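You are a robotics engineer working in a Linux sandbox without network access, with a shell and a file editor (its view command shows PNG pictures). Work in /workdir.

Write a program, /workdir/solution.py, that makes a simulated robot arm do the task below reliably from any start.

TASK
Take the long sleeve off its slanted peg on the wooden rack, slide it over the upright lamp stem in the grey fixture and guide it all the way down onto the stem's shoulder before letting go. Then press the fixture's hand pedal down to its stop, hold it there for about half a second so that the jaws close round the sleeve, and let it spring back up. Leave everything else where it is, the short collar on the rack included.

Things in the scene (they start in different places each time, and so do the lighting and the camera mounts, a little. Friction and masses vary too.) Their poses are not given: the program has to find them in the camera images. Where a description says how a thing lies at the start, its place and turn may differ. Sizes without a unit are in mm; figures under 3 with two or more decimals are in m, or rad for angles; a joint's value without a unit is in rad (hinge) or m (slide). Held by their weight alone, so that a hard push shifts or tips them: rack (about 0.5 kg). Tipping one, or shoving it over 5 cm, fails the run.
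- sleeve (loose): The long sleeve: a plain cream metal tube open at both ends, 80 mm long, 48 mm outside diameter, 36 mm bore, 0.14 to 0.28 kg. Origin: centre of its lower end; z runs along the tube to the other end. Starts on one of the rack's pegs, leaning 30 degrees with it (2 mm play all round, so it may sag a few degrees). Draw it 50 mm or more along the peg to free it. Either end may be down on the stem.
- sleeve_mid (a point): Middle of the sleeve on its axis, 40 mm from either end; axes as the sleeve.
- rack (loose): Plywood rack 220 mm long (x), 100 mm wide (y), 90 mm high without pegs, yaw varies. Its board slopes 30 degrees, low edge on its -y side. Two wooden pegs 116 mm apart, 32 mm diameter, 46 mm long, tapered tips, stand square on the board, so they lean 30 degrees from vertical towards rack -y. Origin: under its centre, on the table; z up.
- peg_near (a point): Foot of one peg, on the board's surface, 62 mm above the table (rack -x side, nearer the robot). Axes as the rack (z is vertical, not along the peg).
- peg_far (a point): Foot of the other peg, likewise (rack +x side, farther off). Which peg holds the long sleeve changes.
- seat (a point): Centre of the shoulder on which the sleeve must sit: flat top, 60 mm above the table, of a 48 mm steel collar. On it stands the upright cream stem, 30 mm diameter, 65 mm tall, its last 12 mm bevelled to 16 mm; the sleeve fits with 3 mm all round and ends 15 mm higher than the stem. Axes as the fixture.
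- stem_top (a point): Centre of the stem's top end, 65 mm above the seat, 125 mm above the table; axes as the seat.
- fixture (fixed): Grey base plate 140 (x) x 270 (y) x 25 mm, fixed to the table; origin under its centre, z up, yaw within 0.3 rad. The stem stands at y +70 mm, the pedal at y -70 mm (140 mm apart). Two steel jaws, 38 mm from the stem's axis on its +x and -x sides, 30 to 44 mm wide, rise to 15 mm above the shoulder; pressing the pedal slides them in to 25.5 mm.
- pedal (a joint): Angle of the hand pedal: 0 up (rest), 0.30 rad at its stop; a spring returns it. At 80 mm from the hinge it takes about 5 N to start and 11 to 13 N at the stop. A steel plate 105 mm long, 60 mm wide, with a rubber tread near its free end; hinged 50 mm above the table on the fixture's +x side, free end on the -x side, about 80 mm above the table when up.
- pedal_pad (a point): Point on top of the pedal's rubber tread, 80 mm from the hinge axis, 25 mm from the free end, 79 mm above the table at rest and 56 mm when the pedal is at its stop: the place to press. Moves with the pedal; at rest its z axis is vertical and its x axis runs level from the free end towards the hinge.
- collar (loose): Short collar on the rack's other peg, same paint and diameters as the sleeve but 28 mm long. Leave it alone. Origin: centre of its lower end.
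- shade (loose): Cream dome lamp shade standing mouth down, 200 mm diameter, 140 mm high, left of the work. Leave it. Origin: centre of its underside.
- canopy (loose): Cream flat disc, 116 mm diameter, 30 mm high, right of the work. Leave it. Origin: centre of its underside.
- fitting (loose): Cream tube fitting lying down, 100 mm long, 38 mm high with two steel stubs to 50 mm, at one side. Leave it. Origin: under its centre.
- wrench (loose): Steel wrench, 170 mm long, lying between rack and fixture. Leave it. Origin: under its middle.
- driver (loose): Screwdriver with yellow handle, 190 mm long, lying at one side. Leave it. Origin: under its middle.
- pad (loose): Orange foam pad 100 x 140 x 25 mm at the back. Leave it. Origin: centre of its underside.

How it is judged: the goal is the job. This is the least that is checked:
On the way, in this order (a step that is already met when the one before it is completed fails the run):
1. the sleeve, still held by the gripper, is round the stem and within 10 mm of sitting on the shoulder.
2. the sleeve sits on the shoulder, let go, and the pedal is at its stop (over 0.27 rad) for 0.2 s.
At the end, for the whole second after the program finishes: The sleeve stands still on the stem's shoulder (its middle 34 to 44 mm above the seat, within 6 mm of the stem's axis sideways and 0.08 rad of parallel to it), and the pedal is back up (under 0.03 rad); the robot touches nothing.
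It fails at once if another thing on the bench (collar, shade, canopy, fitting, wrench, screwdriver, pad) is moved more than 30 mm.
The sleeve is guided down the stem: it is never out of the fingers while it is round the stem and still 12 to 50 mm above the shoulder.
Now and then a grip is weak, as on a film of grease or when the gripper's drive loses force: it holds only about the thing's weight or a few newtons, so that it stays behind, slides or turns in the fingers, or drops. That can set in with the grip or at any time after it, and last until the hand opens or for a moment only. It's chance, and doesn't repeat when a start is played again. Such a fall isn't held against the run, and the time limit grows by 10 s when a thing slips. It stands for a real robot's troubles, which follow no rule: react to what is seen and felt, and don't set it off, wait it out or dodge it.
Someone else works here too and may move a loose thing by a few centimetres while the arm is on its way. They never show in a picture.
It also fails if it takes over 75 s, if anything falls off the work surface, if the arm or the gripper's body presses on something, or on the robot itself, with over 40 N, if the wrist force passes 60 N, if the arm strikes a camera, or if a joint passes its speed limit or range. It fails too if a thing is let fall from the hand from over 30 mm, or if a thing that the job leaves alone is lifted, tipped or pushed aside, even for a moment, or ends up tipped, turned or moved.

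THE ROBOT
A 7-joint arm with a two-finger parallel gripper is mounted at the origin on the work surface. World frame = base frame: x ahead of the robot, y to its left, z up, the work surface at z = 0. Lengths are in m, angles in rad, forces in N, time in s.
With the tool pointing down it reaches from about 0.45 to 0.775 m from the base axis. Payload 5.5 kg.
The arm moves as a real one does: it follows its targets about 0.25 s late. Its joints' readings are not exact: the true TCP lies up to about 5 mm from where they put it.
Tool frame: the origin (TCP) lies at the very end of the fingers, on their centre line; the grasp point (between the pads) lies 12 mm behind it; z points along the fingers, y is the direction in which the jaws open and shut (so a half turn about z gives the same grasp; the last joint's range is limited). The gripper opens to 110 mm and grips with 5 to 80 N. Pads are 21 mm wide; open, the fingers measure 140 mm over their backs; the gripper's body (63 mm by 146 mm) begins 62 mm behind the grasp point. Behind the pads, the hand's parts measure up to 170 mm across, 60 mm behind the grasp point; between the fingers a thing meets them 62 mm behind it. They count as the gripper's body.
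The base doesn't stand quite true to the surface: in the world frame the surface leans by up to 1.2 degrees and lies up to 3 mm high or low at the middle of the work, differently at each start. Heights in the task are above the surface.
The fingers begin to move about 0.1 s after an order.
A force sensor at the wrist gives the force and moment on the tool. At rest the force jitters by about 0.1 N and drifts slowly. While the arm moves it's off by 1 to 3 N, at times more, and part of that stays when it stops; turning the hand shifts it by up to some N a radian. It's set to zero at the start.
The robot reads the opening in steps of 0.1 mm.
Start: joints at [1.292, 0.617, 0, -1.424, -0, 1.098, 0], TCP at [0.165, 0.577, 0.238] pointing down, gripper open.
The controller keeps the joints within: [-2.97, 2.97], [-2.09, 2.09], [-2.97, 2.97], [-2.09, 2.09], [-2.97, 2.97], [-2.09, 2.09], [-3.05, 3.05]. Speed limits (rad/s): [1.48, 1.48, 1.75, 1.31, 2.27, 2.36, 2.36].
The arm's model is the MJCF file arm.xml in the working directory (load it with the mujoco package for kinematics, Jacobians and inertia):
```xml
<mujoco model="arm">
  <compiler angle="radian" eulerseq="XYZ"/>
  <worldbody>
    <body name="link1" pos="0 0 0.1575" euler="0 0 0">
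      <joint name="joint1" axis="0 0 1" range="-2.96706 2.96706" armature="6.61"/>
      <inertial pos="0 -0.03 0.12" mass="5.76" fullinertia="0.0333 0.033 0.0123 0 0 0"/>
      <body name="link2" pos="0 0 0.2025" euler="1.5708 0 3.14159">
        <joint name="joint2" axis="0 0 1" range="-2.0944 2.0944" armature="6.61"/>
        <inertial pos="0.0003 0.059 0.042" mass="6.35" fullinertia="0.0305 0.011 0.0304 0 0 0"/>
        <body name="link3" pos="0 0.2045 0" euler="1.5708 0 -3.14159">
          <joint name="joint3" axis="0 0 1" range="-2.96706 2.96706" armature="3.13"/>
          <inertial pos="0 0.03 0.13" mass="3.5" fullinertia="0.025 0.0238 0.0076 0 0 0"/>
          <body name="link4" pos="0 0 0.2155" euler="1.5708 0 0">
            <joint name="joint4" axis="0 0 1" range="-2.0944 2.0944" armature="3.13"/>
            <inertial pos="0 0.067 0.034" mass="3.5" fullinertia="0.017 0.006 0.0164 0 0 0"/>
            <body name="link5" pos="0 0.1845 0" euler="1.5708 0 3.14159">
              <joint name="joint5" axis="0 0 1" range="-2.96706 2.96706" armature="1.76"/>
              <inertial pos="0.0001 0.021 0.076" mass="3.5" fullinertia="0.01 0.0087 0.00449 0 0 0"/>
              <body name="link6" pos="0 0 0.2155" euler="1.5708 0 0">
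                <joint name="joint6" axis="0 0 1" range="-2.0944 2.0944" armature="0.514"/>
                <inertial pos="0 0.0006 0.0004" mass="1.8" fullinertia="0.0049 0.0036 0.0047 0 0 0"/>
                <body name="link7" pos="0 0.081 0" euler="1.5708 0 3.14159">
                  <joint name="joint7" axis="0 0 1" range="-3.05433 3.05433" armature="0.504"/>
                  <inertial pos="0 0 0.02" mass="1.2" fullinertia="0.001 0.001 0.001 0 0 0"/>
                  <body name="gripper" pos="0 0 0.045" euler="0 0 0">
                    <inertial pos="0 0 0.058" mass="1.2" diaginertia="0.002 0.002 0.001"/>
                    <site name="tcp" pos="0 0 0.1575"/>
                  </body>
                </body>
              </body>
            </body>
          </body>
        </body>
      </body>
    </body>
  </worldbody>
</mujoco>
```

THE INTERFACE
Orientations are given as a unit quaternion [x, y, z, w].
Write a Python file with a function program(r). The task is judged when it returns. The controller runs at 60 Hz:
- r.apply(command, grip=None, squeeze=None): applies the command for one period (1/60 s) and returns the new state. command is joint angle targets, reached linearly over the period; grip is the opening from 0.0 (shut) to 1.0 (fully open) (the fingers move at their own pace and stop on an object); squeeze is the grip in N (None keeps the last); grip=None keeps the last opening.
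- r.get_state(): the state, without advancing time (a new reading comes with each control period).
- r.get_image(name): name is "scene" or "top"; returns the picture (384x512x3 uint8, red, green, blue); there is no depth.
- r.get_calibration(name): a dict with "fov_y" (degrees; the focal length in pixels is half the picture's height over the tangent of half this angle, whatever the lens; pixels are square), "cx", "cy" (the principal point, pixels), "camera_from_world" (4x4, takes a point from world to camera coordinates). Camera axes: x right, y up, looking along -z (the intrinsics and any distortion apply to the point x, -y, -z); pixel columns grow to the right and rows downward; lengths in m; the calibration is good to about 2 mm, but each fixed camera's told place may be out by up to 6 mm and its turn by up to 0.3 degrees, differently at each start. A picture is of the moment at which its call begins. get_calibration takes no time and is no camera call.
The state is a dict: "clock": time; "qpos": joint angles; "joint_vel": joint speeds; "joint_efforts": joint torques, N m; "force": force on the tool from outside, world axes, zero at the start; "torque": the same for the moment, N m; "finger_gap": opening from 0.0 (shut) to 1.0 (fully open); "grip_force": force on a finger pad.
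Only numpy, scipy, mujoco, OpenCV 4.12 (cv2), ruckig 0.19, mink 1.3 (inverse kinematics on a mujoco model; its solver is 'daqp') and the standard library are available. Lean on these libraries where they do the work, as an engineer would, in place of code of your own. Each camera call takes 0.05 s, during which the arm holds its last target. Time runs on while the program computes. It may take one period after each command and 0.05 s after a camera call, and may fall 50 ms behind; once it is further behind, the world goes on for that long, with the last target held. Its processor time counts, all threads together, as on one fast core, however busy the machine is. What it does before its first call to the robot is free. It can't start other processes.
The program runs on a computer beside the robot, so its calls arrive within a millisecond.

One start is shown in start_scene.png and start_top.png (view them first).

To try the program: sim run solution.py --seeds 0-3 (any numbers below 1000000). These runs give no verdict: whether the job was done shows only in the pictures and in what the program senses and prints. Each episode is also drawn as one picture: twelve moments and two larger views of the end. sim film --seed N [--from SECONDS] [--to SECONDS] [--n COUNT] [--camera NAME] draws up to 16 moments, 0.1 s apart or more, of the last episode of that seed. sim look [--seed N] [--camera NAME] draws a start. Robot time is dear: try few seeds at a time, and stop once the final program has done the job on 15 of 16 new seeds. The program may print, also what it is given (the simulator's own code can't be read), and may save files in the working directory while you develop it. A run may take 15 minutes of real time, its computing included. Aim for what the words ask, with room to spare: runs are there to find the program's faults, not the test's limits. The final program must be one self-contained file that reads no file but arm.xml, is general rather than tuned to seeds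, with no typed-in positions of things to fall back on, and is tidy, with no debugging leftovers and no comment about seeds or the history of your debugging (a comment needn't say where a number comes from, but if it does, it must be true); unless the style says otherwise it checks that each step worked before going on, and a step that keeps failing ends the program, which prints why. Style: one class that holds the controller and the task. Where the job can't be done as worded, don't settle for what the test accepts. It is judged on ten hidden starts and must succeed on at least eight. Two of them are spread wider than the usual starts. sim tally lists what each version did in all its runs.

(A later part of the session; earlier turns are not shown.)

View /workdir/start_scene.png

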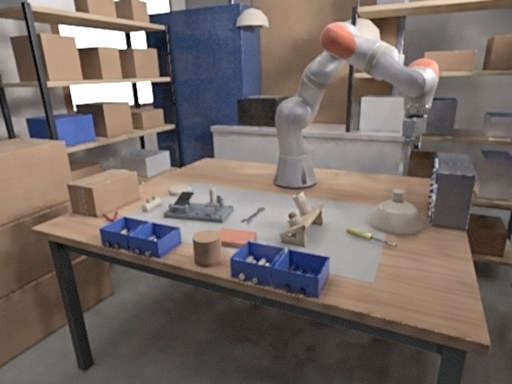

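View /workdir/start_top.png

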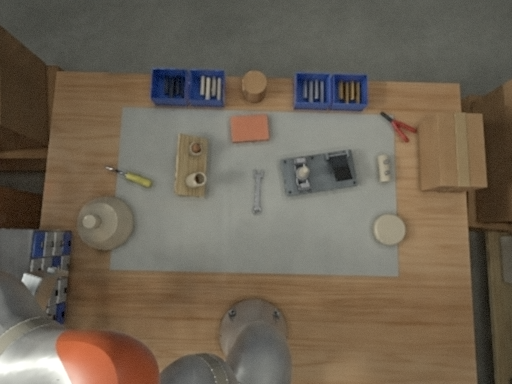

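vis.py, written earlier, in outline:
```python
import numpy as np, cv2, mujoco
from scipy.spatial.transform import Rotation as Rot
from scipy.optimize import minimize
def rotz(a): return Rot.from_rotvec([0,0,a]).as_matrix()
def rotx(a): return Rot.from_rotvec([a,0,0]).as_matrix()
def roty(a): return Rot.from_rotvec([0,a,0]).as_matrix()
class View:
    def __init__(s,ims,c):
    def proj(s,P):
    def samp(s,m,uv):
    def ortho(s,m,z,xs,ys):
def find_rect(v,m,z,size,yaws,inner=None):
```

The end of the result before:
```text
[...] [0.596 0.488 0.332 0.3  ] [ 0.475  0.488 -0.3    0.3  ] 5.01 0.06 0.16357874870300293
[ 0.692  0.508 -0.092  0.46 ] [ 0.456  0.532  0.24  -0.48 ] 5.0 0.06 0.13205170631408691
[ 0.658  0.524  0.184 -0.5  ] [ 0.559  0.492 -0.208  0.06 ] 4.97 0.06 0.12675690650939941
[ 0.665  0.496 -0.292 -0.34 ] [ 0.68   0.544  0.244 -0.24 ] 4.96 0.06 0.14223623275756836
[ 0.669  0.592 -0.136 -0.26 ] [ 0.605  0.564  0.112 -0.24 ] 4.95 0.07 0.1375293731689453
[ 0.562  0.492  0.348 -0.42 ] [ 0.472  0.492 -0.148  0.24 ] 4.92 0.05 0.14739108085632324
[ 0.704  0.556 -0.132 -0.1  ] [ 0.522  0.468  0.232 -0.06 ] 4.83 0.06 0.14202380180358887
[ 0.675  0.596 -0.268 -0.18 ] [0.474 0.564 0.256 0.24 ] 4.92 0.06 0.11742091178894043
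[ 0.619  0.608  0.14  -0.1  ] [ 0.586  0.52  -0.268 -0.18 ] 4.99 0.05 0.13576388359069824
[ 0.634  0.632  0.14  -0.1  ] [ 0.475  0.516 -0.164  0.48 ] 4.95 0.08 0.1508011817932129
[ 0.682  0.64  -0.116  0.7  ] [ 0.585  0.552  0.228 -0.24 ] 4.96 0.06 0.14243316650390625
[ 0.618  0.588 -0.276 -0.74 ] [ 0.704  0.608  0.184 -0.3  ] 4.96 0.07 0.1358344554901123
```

```bash
cd /workdir; cat > vis2.py <<'E'
from vis import *
import itertools
def box(pos,size,R=np.eye(3),show=True): return ('box',np.array(pos,float)/1e3,np.array(size,float)/2e3,R,show)
def cyl(pos,d,l,R=np.eye(3),show=True): return ('cylinder',np.array(pos,float)/1e3,np.array([d,l,0.])/2e3,R,show)
class Shape:
    def __init__(s,parts):
        s.parts=parts
        x=''.join('<geom type="%s" pos="%s" size="%s" quat="%s"/>'%(k,' '.join(map(str,p)),' '.join(map(str,z)),' '.join(map(str,Rot.from_matrix(R).as_quat(scalar_first=True)))) for k,p,z,R,_ in parts)
        s.m=mujoco.MjModel.from_xml_string('<mujoco><worldbody>%s</worldbody></mujoco>'%x);s.d=mujoco.MjData(s.m);mujoco.mj_forward(s.m,s.d)
    def contour(s,eye,step=.005):
        P=[];T=[]
        for k,p,z,R,show in s.parts:
            if not show: continue
            pts=[];tan=[]
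            def line(a,b):
                n=max(1,int(np.linalg.norm(b-a)/step))
                pts.append(a+np.outer((np.arange(n)+.5)/n,b-a));tan.append(np.tile((b-a)/np.linalg.norm(b-a),(n,1)))
            if k=='box':
                for i in range(3):
                    for u,v in itertools.product((-1,1),repeat=2):
                        line(z*np.roll([-1,u,v],i),z*np.roll([1,u,v],i))
            else:
                e=R.T@(eye-p);side=np.array([-e[1],e[0],0])/np.hypot(e[0],e[1])*z[0];h=np.array([0,0,z[1]])
                a=np.linspace(0,2*np.pi,int(2*np.pi*z[0]/step),endpoint=False)
                for u in(-1,1):
                    line(u*side-h,u*side+h)
                    pts.append(np.c_[z[0]*np.cos(a),z[0]*np.sin(a),0*a]+u*h);tan.append(np.c_[-np.sin(a),np.cos(a),0*a])
            P.append(np.vstack(pts)@R.T+p);T.append(np.vstack(tan)@R.T)
        P=np.vstack(P);T=np.vstack(T)
        v=P-eye;L=np.linalg.norm(v,axis=1);n=len(P);gid=np.zeros(n,np.int32);dist=np.zeros(n)
        mujoco.mj_multiRay(s.m,s.d,eye,(v/L[:,None]).ravel(),None,True,-1,gid,dist,None,n,10.)
        ok=(dist<0)|(dist>L-.001)
        return P[ok],T[ok]
def grads(v,sig):
    if not hasattr(v,'G'): v.G={}
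    if sig not in v.G:
        m=cv2.GaussianBlur(np.dstack([v.lum,1.5*v.yel]),(0,0),sig)
        v.G[sig]=np.dstack([cv2.Scharr(m,-1,1,0),cv2.Scharr(m,-1,0,1)])/32
    return v.G[sig]
def score(v,P,T,R,t,sig=.5):
    Rt=R.transpose(0,2,1)
    W=P@Rt+t[:,None];uv=v.proj(W);d=v.proj(W+.001*T@Rt)-uv
    d/=np.linalg.norm(d,axis=-1,keepdims=True)+1e-9
    g=v.samp(grads(v,sig),uv)
    across=np.linalg.norm(g[...,:2]*d[...,1:]-g[...,2:]*d[...,:1],axis=-1)
    along=np.linalg.norm(g[...,:2]*d[...,:1]+g[...,2:]*d[...,1:],axis=-1)
    return (np.log1p(across/.05)-.5*np.log1p(along/.05)).mean(1)
def flat(X,z=0):
    X=np.atleast_2d(X)
    return Rot.from_rotvec(X[:,2:3]*[0,0,1]).as_matrix(),np.c_[X[:,:2],X[:,3] if X.shape[1]>3 else np.full(len(X),z)]
def fit(views,shape,x0,span,n=300,it=8,pose=flat,seed=0):
    rng=np.random.default_rng(seed);x=np.array(x0,float);span=np.array(span,float)
    R,t=pose(x);C=[shape.contour(R[0].T@(v.pos-t[0])) for v in views]
    for k in range(it):
        X=x+rng.uniform(-1,1,(n,len(x)))*span;X[0]=x
        R,t=pose(X);sc=sum(score(v,*c,R,t,.5 if span[0]<.006 else 1.) for v,c in zip(views,C))/len(views)
        x=X[sc.argmax()];span*=.55
    return x,sc.max()
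def rack(end,p=(0,220,104,12,0)):
    py,L,W,Th,by=p
    R=rotx(np.pi/6);ax=R[:,2];f=np.array([0,py,62.])
    s=f+[58*end,0,0];c=f-[58*end,0,0]
    return Shape([box(f-ax*Th/2+by*R[:,1],(L,W,Th),R),cyl(s+40*ax,48,80,R),cyl(s+80*ax,36,.2,R),cyl(c+14*ax,48,28,R),cyl(c+20*ax,32,40,R)])
def fixture(p=(55,0,105,60,0)):
    hx,sx,L,W,dz=p
    R=roty(.3)
    return Shape([box((0,0,12.5),(140,270,25)),cyl((sx,70,86.5),30,53),cyl((sx,70,119),16,12),cyl((sx,70,45),48,30,show=False),
      box(np.array([hx,-70,50])+R@[-L/2,0,dz],(L,W,5),R),box((48,70,50),(20,40,50),show=False),box((-48,70,50),(20,40,50),show=False)])
def draw(v,shape,R,t,h=48,s=4,c=None):
    P,T=shape.contour(R.T@(v.pos-t));uv=v.proj(P@R.T+t);c=uv.mean(0).astype(int)-h
    im=cv2.resize(np.clip(v.im[c[1]:c[1]+2*h,c[0]:c[0]+2*h]*1.3,0,255).astype('u1'),None,fx=s,fy=s,interpolation=cv2.INTER_CUBIC)
    for u in uv: cv2.circle(im,tuple(np.round(((u-c+.5)*s-.5)).astype(int)),1,(255,0,0),-1)
    return im
def sheet(T,nm,w=4):
    T=list(T)+[T[0]*0]*(-len(T)%w)
    cv2.imwrite(nm,np.vstack([np.hstack(T[i:i+w]) for i in range(0,len(T),w)])[...,::-1])
if __name__=='__main__':
    V=load();C=np.load('coarse.npy');A=[];B=[];res=[]
    for (t,s),(r,f) in zip(V,C):
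        (x,sc),e=max(((fit([t],rack(e),r,[.015,.015,.12]),e) for e in(-1,1)),key=lambda a:a[0][1])
        y,sf=max((fit([t],fixture(),[f[0],f[1],a],[.03,.03,.12],n=600) for a in(-.3,-.1,.1,.3)),key=lambda a:a[1])
        print(x.round(3),round(sc,2),e,y.round(3),round(sf,2));res.append((*x,e,*y))
        R,p=flat(x);A.append(draw(t,rack(e),R[0],p[0]));R,p=flat(y);B.append(draw(t,fixture(),R[0],p[0]))
    sheet(A,'r.png');sheet(B,'f.png');np.save('fine.npy',res)
E
time python vis2.py
```

View /workdir/r.png

View /workdir/f.png

```text
[0.494 0.332 0.25 ] 0.94 1 [ 0.486 -0.305  0.253] 0.95
[ 0.511 -0.098  0.46 ] 0.88 -1 [ 0.534  0.284 -0.308] 0.82
[ 0.518  0.18  -0.482] 1.04 -1 [ 0.493 -0.204  0.038] 0.97
[ 0.497 -0.302 -0.343] 1.01 1 [ 0.556  0.29  -0.252] 0.91
[ 0.593 -0.145 -0.231] 0.92 1 [ 0.571  0.136 -0.259] 0.59
[ 0.489  0.337 -0.356] 1.13 -1 [ 0.516 -0.115 -0.178] 0.96
[ 0.557 -0.136 -0.071] 0.84 1 [ 0.463  0.242 -0.086] 0.85
[ 0.595 -0.272 -0.142] 0.85 -1 [0.569 0.261 0.16 ] 0.99
[ 0.611  0.132 -0.064] 0.9 -1 [ 0.519 -0.265 -0.165] 0.94
[ 0.637  0.138 -0.102] 1.06 1 [ 0.537 -0.121  0.15 ] 0.86
[ 0.647 -0.122  0.645] 0.87 1 [ 0.562  0.273 -0.222] 0.89
[ 0.589 -0.283 -0.718] 1.04 1 [ 0.623  0.23  -0.286] 0.96

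real	0m53.315s
user	0m57.738s
sys	0m1.701s
```

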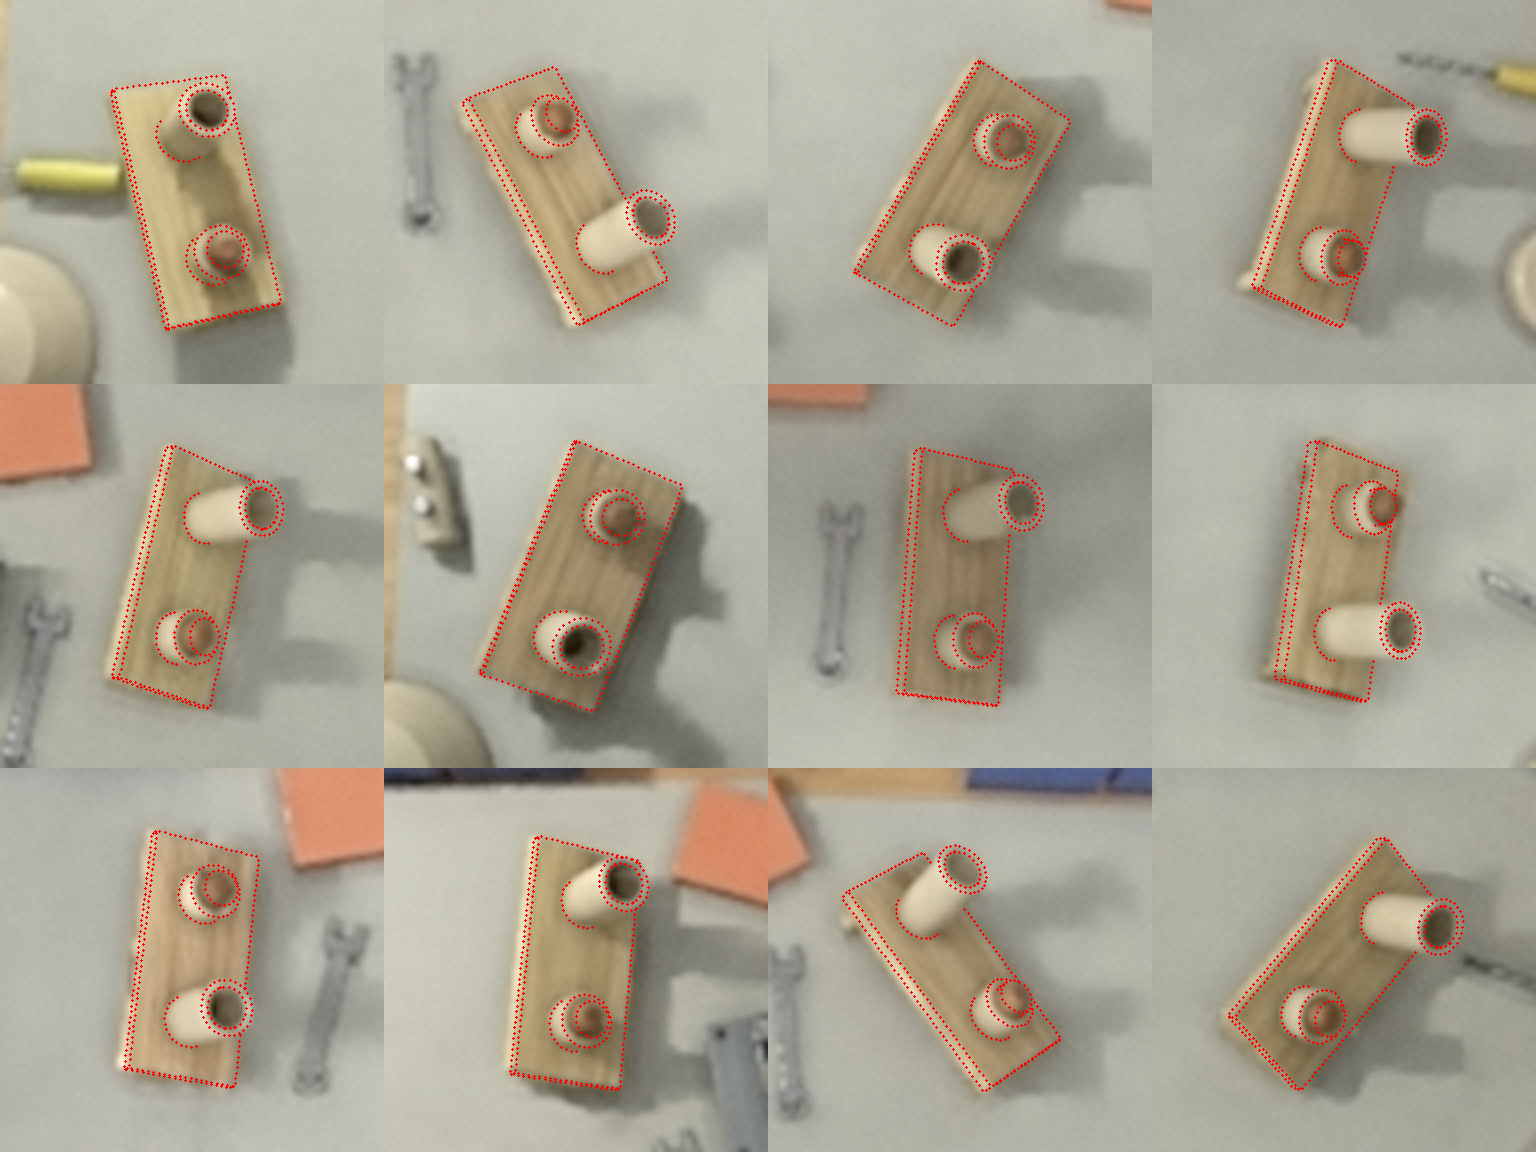

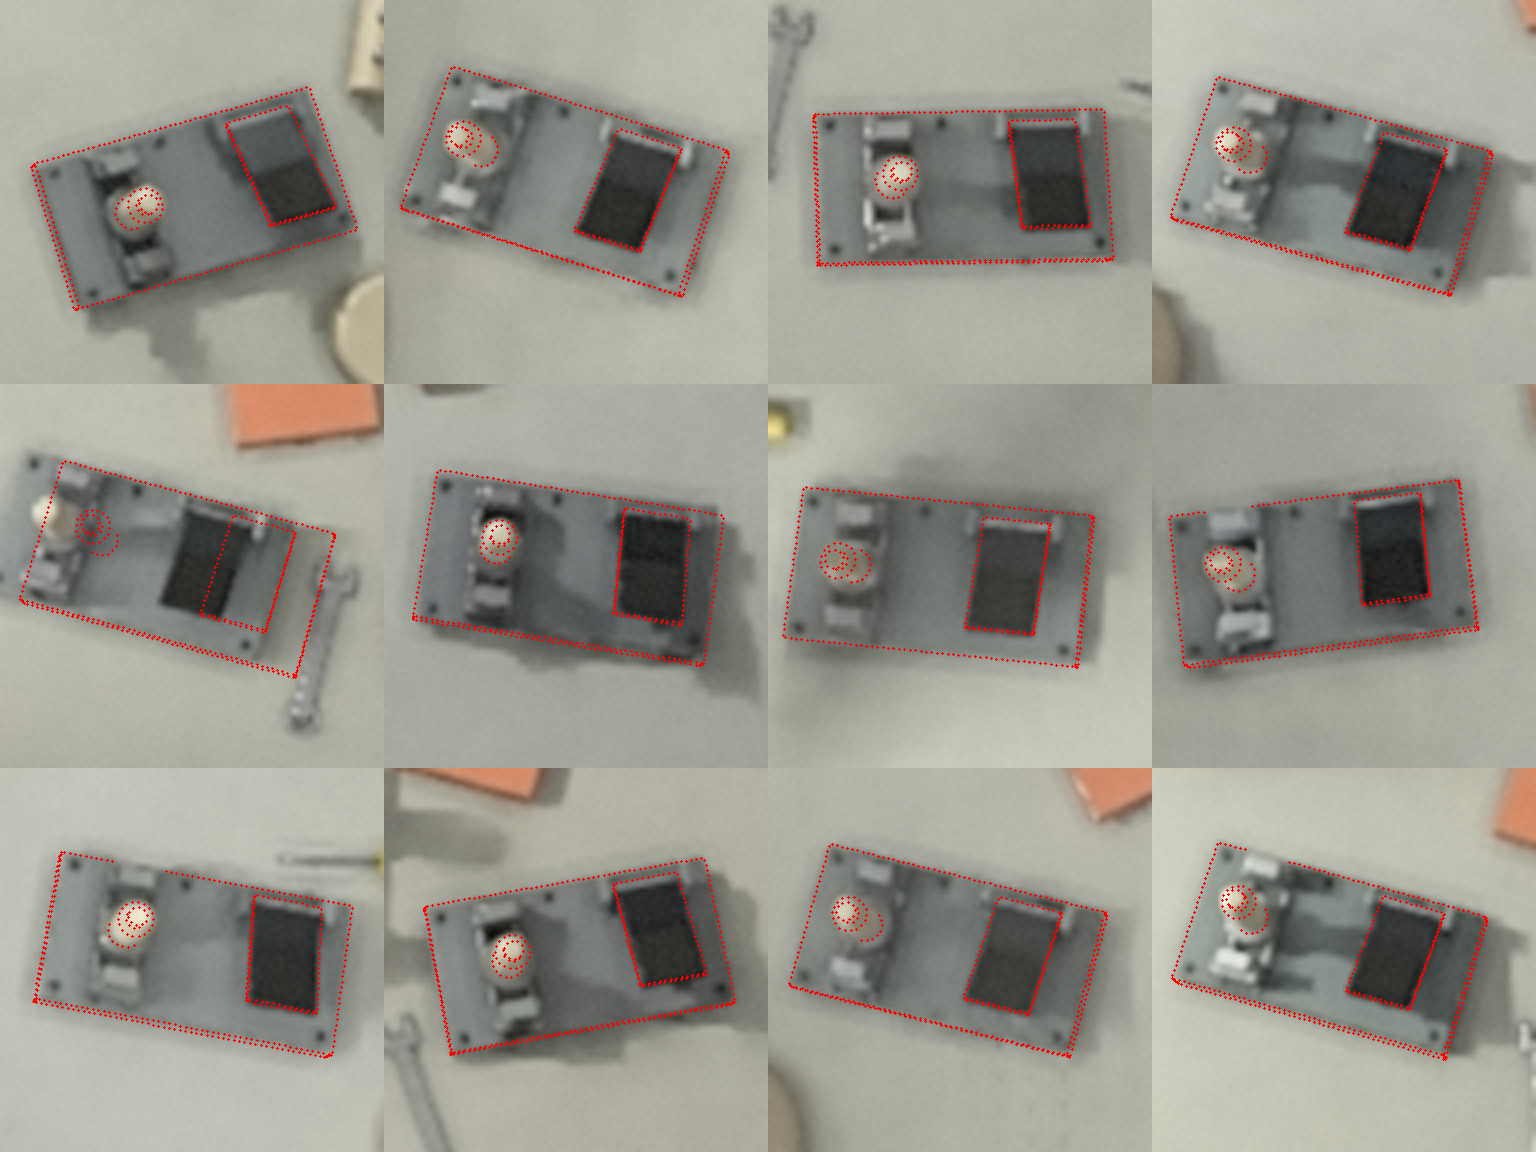

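```bash
cd /workdir; cat > rect.py <<'E'
from vis2 import *
V=load();F=np.load('fine.npy')
def plane(v,R,t,o,u,w,hu=150,hw=100):
    a,b=np.meshgrid(np.arange(-hu,hu,.4),np.arange(-hw,hw,.4))
    P=(np.array(o)+a[...,None]*np.array(u)+b[...,None]*np.array(w))/1e3
    return v.samp(v.im,v.proj(P@R.T+t))
def grid(im,hu=150,hw=100):
    im=np.clip(im*1.4,0,255).astype('u1').copy()
    for a in range(-140,141,20):
        for b in range(-80,81,20): cv2.circle(im,(int((a+hu)/.4),int((b+hw)/.4)),2 if a and b else 3,(255,0,0) if a and b else (0,255,0),-1)
    return im
ok=[i for i in range(12) if i!=4]
def avg(cam,sl,o,u,w,ids=ok):
    return grid(np.mean([plane(V[i][cam],*[a[0] for a in flat(F[i,sl])],o,u,w) for i in ids],0))
fx=slice(4,7);rk=slice(0,3)
T=[avg(0,fx,(0,0,25),(0,-1,0),(-1,0,0)),avg(0,fx,(55,-70,53),(0,-1,0),(-np.cos(.3),0,np.sin(.3))),avg(0,fx,(0,0,75),(0,-1,0),(-1,0,0)),
 avg(0,rk,(0,0,62),(1,0,0),(0,-.866,-.5)),avg(1,rk,(105,0,62),(0,1,0),(0,0,-1),[0,1,10]),avg(1,rk,(0,45,62),(-1,0,0),(0,0,-1),[2,3,11])]
sheet(T,'t.png',2)
E
python rect.py
```

View /workdir/t.png

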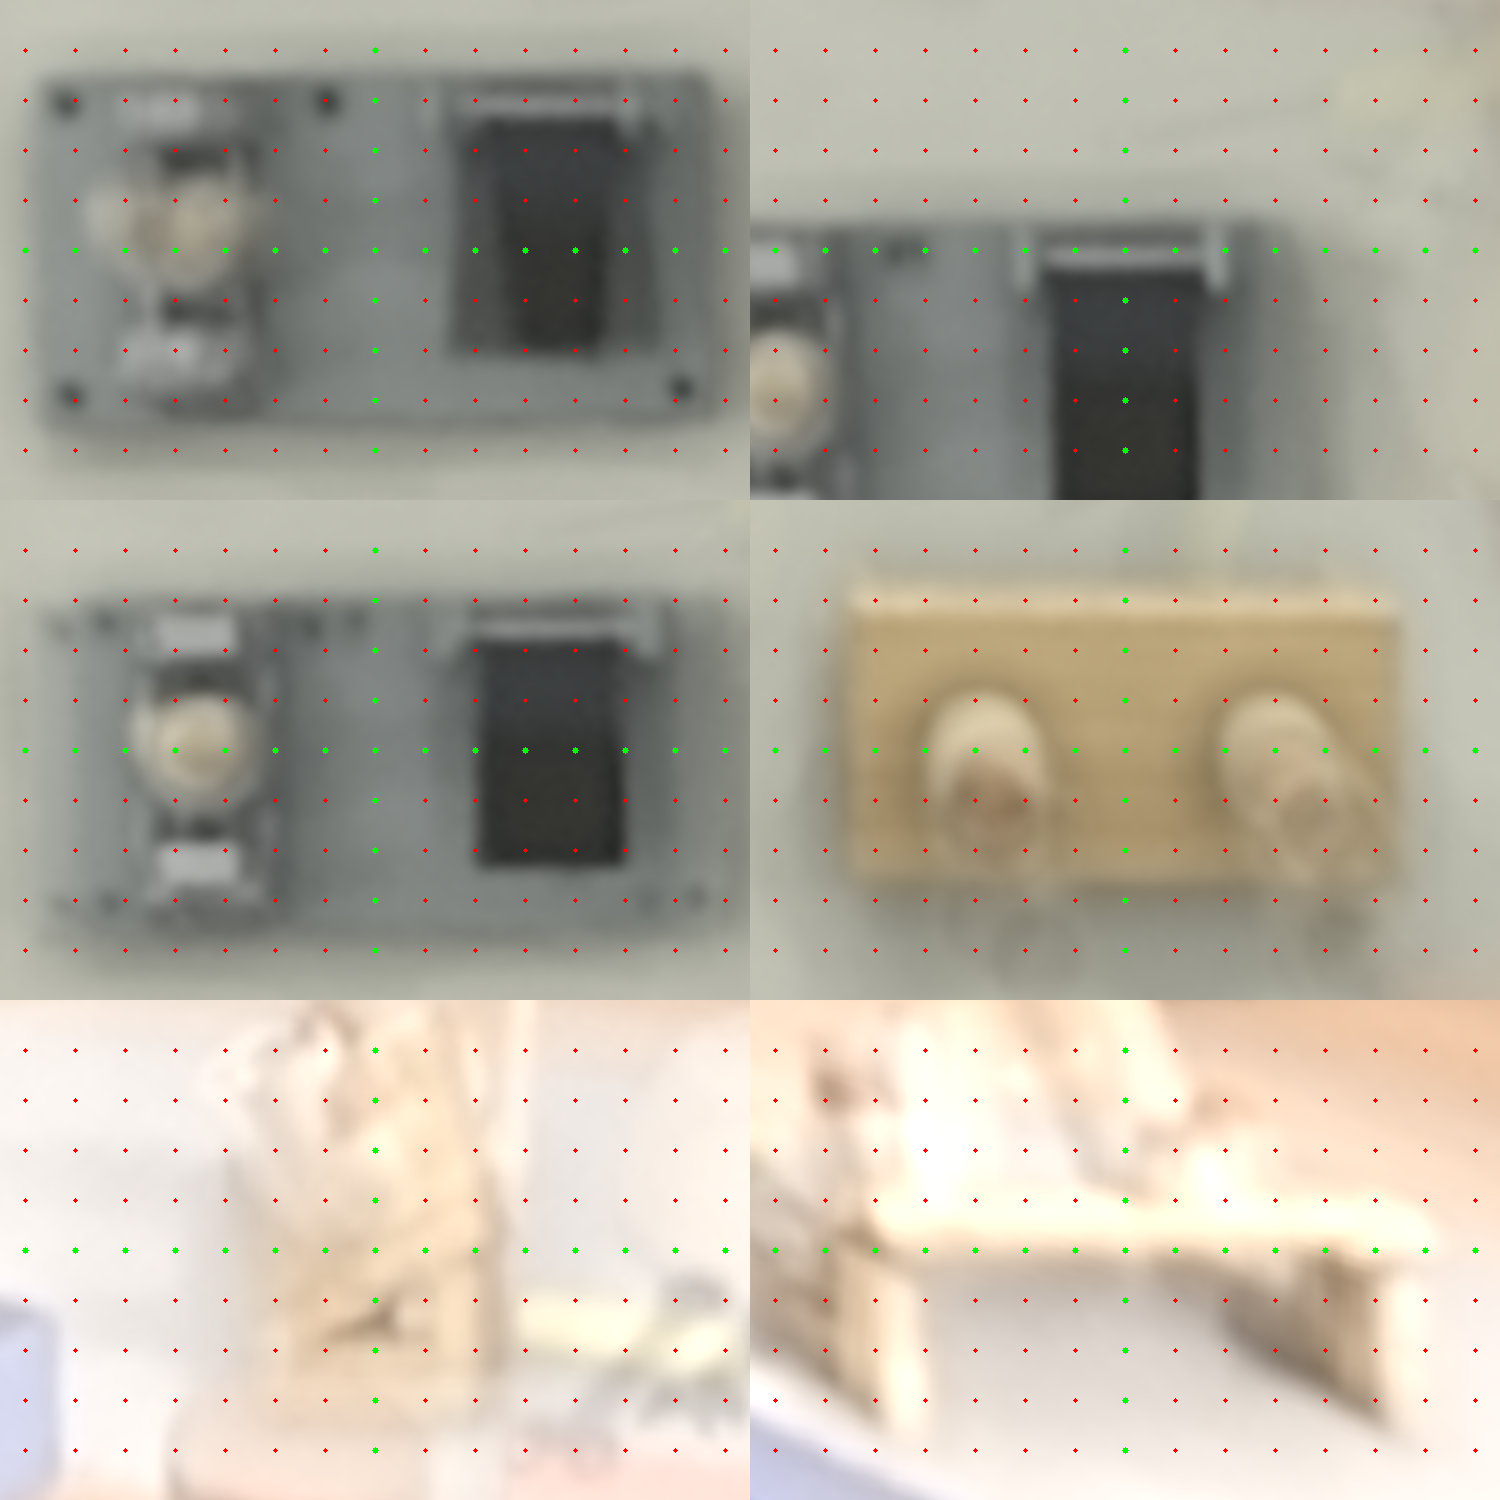

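```bash
cd /workdir; cat > vis3.py <<'E'
from vis2 import *
import time
cv2.setNumThreads(1)
class Shape(Shape):
    def __init__(s,parts):
        super().__init__([(k,p,np.maximum(z-.0005,1e-5),R,sh) for k,p,z,R,sh in parts]);s.parts=parts
def score(v,P,T,R,t,sig=.5):
    M=(v.R@R).astype('f4');o=((t-v.pos)@v.R.T).astype('f4')
    x,y,z=(M@P.T.astype('f4')+o[...,None]).transpose(1,0,2);a,b,c=(M@T.T.astype('f4')).transpose(1,0,2)
    x=x/z;y=y/z;a=a-x*c;b=b-y*c;n=np.sqrt(a*a+b*b)+1e-6;a/=n;b/=n
    f=np.float32(v.f);cx,cy=v.c.astype('f4')
    g=cv2.split(cv2.remap(grads(v,sig),f*x+cx,f*y+cy,cv2.INTER_CUBIC if sig<1 else cv2.INTER_LINEAR))
    across=cv2.magnitude(g[0]*b-g[2]*a,g[1]*b-g[3]*a);along=cv2.magnitude(g[0]*a+g[2]*b,g[1]*a+g[3]*b)
    return (np.log(1+across*20)-.5*np.log(1+along*20)).mean(1)
def fit(views,shape,x0,span,n=150,it=9,pose=flat):
    rng=np.random.default_rng(0);x=np.array(x0,float);span=np.array(span,float)
    R,t=pose(x);C=[shape.contour(R[0].T@(v.pos-t[0]),.006) for v in views]
    for k in range(it):
        X=x+rng.uniform(-1,1,(n,len(x)))*span;X[0]=x
        R,t=pose(X);sc=sum(score(v,*c,R,t,.5 if span[0]<.006 else 1.) for v,c in zip(views,C))/len(views)
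        x=X[sc.argmax()];span*=.6
    return x,sc.max()
RP=dict(L=220,W=106,Th=12,by=0,sd=0,sag=0,lx=100,ly=45,lt=12,lw=14,pl=40,pd=32)
def rack(end,**kw):
    p=type('',(),{**RP,**kw})
    R=rotx(np.pi/6);ax=R[:,2];f=np.array([0,0,62.]);Rs=rotx(np.pi/6+np.radians(p.sag));sx=Rs[:,2]
    s=f+[58*end,0,0]-p.sd*R[:,1];c=f-[58*end,0,0]
    return Shape([box(f-ax*p.Th/2+p.by*R[:,1],(p.L,p.W,p.Th),R),cyl(s+40*sx,48,80,Rs),cyl(s+80*sx,36,.2,Rs),cyl(c+14*ax-p.sd*R[:,1],48,28,R),cyl(c+p.pl/2*ax,p.pd,p.pl,R)]
     +[box((u*p.lx,p.ly,36),(p.lt,p.lw,72)) for u in(-1,1)]+[box((u*p.lx,0,6),(p.lt,90,12)) for u in(-1,1)])
FP=dict(px=2,pz=68,L=100,W=60,sx=0,bx=58,by=123,bd=9,X=140,Y=270,jx=46,jw=30,jt=16)
def fixture(**kw):
    p=type('',(),{**FP,**kw})
    return Shape([box((0,0,12.5),(p.X,p.Y,25)),cyl((p.sx,70,86.5),30,53),cyl((p.sx,70,119),20,12),cyl((p.sx,70,45),48,30,show=False),
      box((p.px,-70,p.pz),(p.L,p.W,4),roty(.3))]+[box((u*p.jx,70,50),(p.jt,p.jw,50),show=False) for u in(-1,1)]+[cyl((u*p.bx,w*p.by,25),p.bd,.2) for u in(-1,1) for w in(-1,1)])
def coarse(v,patches,yaws):
    st=.005;xs=np.arange(.15,1.05,st);ys=np.arange(-.75,.75,st);h=36
    O=[v.ortho(m.astype('f4'),z,xs,ys) for m,z,_,_ in patches]
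    g=np.arange(-h,h+1)*st;X,Y=np.meshgrid(g,g,indexing='ij');best=(-9,)
    for a in yaws:
        x=X*np.cos(a)+Y*np.sin(a);y=-X*np.sin(a)+Y*np.cos(a);r=0
        for o,(_,_,c,size) in zip(O,patches):
            d=np.maximum(abs(x-c[0])-size[0]/2,abs(y-c[1])-size[1]/2)
            t=(d<0).astype('f4'); ring=((d>=0)&(d<.02)).astype('f4')
            r=r+cv2.matchTemplate(o,t/t.sum()-ring/ring.sum(),cv2.TM_CCORR)
        i,j=np.unravel_index(r.argmax(),r.shape)
        best=max(best,(r[i,j]/len(O),xs[i+h],ys[j+h],a))
    return best
def survey(t):
    mat=t.ortho(np.dstack([t.lum,t.yel]),0,np.arange(.4,.8,.01),np.arange(-.4,.4,.01)); l0,y0=np.median(mat,(0,1))
    warm=np.clip((t.yel-y0)/.25,0,1);dark=l0-t.lum
    r=coarse(t,[(warm,.062,(0,0),(.22,.1))],np.arange(-1.3,1.31,.1))
    f=coarse(t,[(np.clip(dark/.4,0,1)*(1-warm),.025,(0,0),(.14,.27)),(np.clip(dark-.3,0,1),.068,(0,-.07),(.1,.06)),(warm,.09,(0,.07),(.03,.03))],np.arange(-.48,.5,.08))
    return r,f
if __name__=='__main__':
    V=load();A=[];B=[];res=[]
    for t,s in V:
        t0=time.time();r,f=survey(t);t1=time.time()
        fs=[(fit([t],rack(e),r[1:],[.015,.015,.12]),e) for e in(-1,1)]
        (x,sc),e=max(fs,key=lambda a:a[0][1])
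        y,sf=fit([t],fixture(),f[1:],[.015,.015,.12])
        xs,ss=fit([s],rack(e),x,[.015,.015,.03]);ys,sy=fit([s],fixture(),y,[.015,.015,.03])
        print(round(r[0],2),round(f[0],2),x.round(3),[round(float(a[0][1]),2) for a in fs],y.round(3),round(sf,2),((x-r[1:])*1e3).round(),((y-f[1:])*1e3).round(),((xs-x)*1e3).round(),((ys-y)*1e3).round(),round(t1-t0,2),round(time.time()-t1,2));res.append((*x,e,*y,*xs,*ys))
        R,p=flat(xs);A.append(draw(s,rack(e),R[0],p[0],40,5));R,p=flat(ys);B.append(draw(s,fixture(),R[0],p[0],40,5))
    sheet(A,'r.png');sheet(B,'f.png');np.save('fine.npy',res)
E
export OMP_NUM_THREADS=1; time python vis3.py
cat > shp.py <<'E'
from vis3 import *
V=load();F=np.load('fine.npy')
def total(kind,**kw):
    tot=[]
    S={e:rack(e,**kw) for e in(-1,1)} if kind=='r' else fixture(**kw)
    for (t,s),f in zip(V,F):
        sh=S[f[3]] if kind=='r' else S
        tot.append([fit([v],sh,x,[.002,.002,.01],n=25,it=5)[1] for v,x in (((t,f[:3]),(s,f[7:10])) if kind=='r' else ((t,f[4:7]),(s,f[10:13])))])
    return np.mean(tot,0)
import sys
kind=sys.argv[1];P=RP if kind=='r' else FP
for k in P:
    if k[0]=='j':continue
    print(k,P[k],[ (d,*(total(kind,**{k:P[k]+d})*1000).round().astype(int).tolist()) for d in(-6,-4,-2,0,2,4,6)],flush=True)
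E
python shp.py r > r.txt & python shp.py f; wait; cat r.txt
```

View /workdir/r.png

```text
0.59 0.39 [0.494 0.332 0.25 ] [0.7, 0.89] [ 0.486 -0.306  0.258] 0.94 [  4.  -3. -50.] [ 1. -1. 18.] [19. -6. 22.] [20. -0.  5.] 0.15 0.44
0.69 0.48 [ 0.511 -0.098  0.474] [0.82, 0.63] [ 0.534  0.284 -0.305] 0.85 [ 6. -8. 74.] [-1.  4. 15.] [-23.  -5. -31.] [-36.  -8.  18.] 0.14 0.44
0.66 0.45 [ 0.518  0.179 -0.482] [0.98, 0.8] [ 0.493 -0.205  0.038] 0.99 [-2. -6. 18.] [ 3.  0. 38.] [ 8.  7. -6.] [ 10.   9. -28.] 0.14 0.44
0.66 0.52 [ 0.497 -0.303 -0.335] [0.71, 0.94] [ 0.556  0.291 -0.255] 0.89 [  2. -13. -35.] [  1.   1. -15.] [21. 24.  8.] [-8.  2. 15.] 0.14 0.46
0.67 0.48 [ 0.593 -0.145 -0.224] [0.68, 0.85] [ 0.581  0.174 -0.267] 0.93 [ 3. -5. 76.] [  1.  -1. -27.] [-6. -8. -1.] [-13.  -5.  10.] 0.14 0.46
0.56 0.43 [ 0.489  0.337 -0.354] [1.04, 0.9] [ 0.517 -0.115 -0.144] 1.0 [-1. -8. 46.] [ 2.  0. 16.] [-14.  -8.   5.] [ 3. -5. 15.] 0.14 0.45
0.7 0.4 [ 0.557 -0.136 -0.077] [0.63, 0.79] [ 0.462  0.242 -0.082] 0.83 [ 2. -6. 23.] [-3.  2. -2.] [ 7. -0. 54.] [-1. -3.  3.] 0.14 0.47
0.68 0.49 [ 0.596 -0.273 -0.159] [0.82, 0.6] [0.569 0.261 0.158] 0.98 [ 1. -8. 41.] [ 4.  1. -2.] [ 10.   6. -40.] [11.  5. -3.] 0.14 0.48
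0.62 0.52 [ 0.611  0.132 -0.06 ] [0.87, 0.7] [ 0.519 -0.265 -0.177] 0.97 [ 1. -8. 40.] [ -1.  -0. -17.] [-14.   1.  16.] [-0.  7.  0.] 0.14 0.48
0.63 0.4 [ 0.638  0.138 -0.099] [0.8, 1.02] [ 0.536 -0.122  0.151] 0.91 [ 3. -2.  1.] [ 1. -2. -9.] [ 9.  9. 39.] [-3.  6. -7.] 0.15 0.48
0.68 0.43 [ 0.648 -0.122  0.648] [0.6, 0.79] [ 0.562  0.273 -0.225] 0.89 [  8.  -7. -52.] [ 2.  3. 15.] [13. 11.  2.] [-2.  5.  4.] 0.14 0.46
0.61 0.45 [ 0.589 -0.283 -0.732] [0.76, 0.94] [ 0.623  0.23  -0.292] 0.93 [ -1.  -8. -32.] [ -2.   0. -52.] [  3.  -4. -34.] [19. -1. -5.] 0.14 0.48
px 2 [(-6, 945, 857), (-4, 952, 858), (-2, 946, 859), (0, 926, 859), (2, 896, 855), (4, 875, 850), (6, 852, 845)]
pz 68 [(-6, 940, 838), (-4, 936, 846), (-2, 931, 856), (0, 926, 859), (2, 919, 849), (4, 912, 830), (6, 905, 802)]
L 100 [(-6, 914, 864), (-4, 922, 866), (-2, 926, 863), (0, 926, 859), (2, 922, 856), (4, 915, 848), (6, 917, 841)]
W 60 [(-6, 906, 873), (-4, 917, 869), (-2, 922, 864), (0, 926, 859), (2, 919, 847), (4, 908, 835), (6, 894, 822)]
sx 0 [(-6, 893, 854), (-4, 905, 857), (-2, 917, 859), (0, 926, 859), (2, 929, 857), (4, 925, 854), (6, 918, 851)]
bx 58 [(-6, 902, 852), (-4, 917, 854), (-2, 924, 857), (0, 926, 859), (2, 915, 858), (4, 904, 857), (6, 898, 856)]
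by 123 [(-6, 892, 846), (-4, 903, 854), (-2, 921, 859), (0, 926, 859), (2, 911, 853), (4, 899, 850), (6, 892, 852)]
bd 9 [(-6, 925, 875), (-4, 922, 865), (-2, 920, 870), (0, 926, 859), (2, 927, 855), (4, 925, 848), (6, 918, 838)]
X 140 [(-6, 879, 865), (-4, 902, 865), (-2, 917, 862), (0, 926, 859), (2, 927, 854), (4, 922, 847), (6, 909, 838)]
Y 270 [(-6, 922, 859), (-4, 927, 861), (-2, 928, 860), (0, 926, 859), (2, 923, 854), (4, 918, 848), (6, 911, 841)]
L 220 [(-6, 887, 679), (-4, 892, 678), (-2, 896, 678), (0, 895, 677), (2, 894, 677), (4, 890, 676), (6, 884, 674)]
W 106 [(-6, 868, 675), (-4, 882, 676), (-2, 891, 677), (0, 895, 677), (2, 897, 675), (4, 895, 673), (6, 895, 669)]
Th 12 [(-6, 897, 636), (-4, 897, 647), (-2, 897, 664), (0, 895, 677), (2, 898, 685), (4, 904, 681), (6, 910, 670)]
by 0 [(-6, 849, 662), (-4, 868, 670), (-2, 888, 675), (0, 895, 677), (2, 895, 676), (4, 892, 672), (6, 878, 668)]
sd 0 [(-6, 848, 656), (-4, 866, 667), (-2, 884, 674), (0, 895, 677), (2, 902, 678), (4, 906, 675), (6, 898, 669)]
sag 0 [(-6, 831, 659), (-4, 858, 669), (-2, 882, 678), (0, 895, 677), (2, 895, 679), (4, 884, 676), (6, 859, 670)]
lx 100 [(-6, 893, 666), (-4, 892, 672), (-2, 893, 677), (0, 895, 677), (2, 895, 674), (4, 892, 668), (6, 885, 667)]
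ly 45 [(-6, 905, 682), (-4, 902, 684), (-2, 898, 680), (0, 895, 677), (2, 887, 674), (4, 877, 672), (6, 870, 670)]
lt 12 [(-6, 892, 686), (-4, 894, 683), (-2, 896, 682), (0, 895, 677), (2, 896, 674), (4, 896, 670), (6, 895, 666)]
lw 14 [(-6, 899, 695), (-4, 898, 689), (-2, 895, 683), (0, 895, 677), (2, 893, 672), (4, 890, 667), (6, 883, 662)]
pl 40 [(-6, 907, 675), (-4, 904, 671), (-2, 901, 673), (0, 895, 677), (2, 891, 680), (4, 887, 681), (6, 884, 680)]
pd 32 [(-6, 897, 680), (-4, 896, 679), (-2, 895, 678), (0, 895, 677), (2, 895, 677), (4, 894, 675), (6, 893, 673)]

real	0m9.656s
user	0m9.112s
sys	0m0.475s
```

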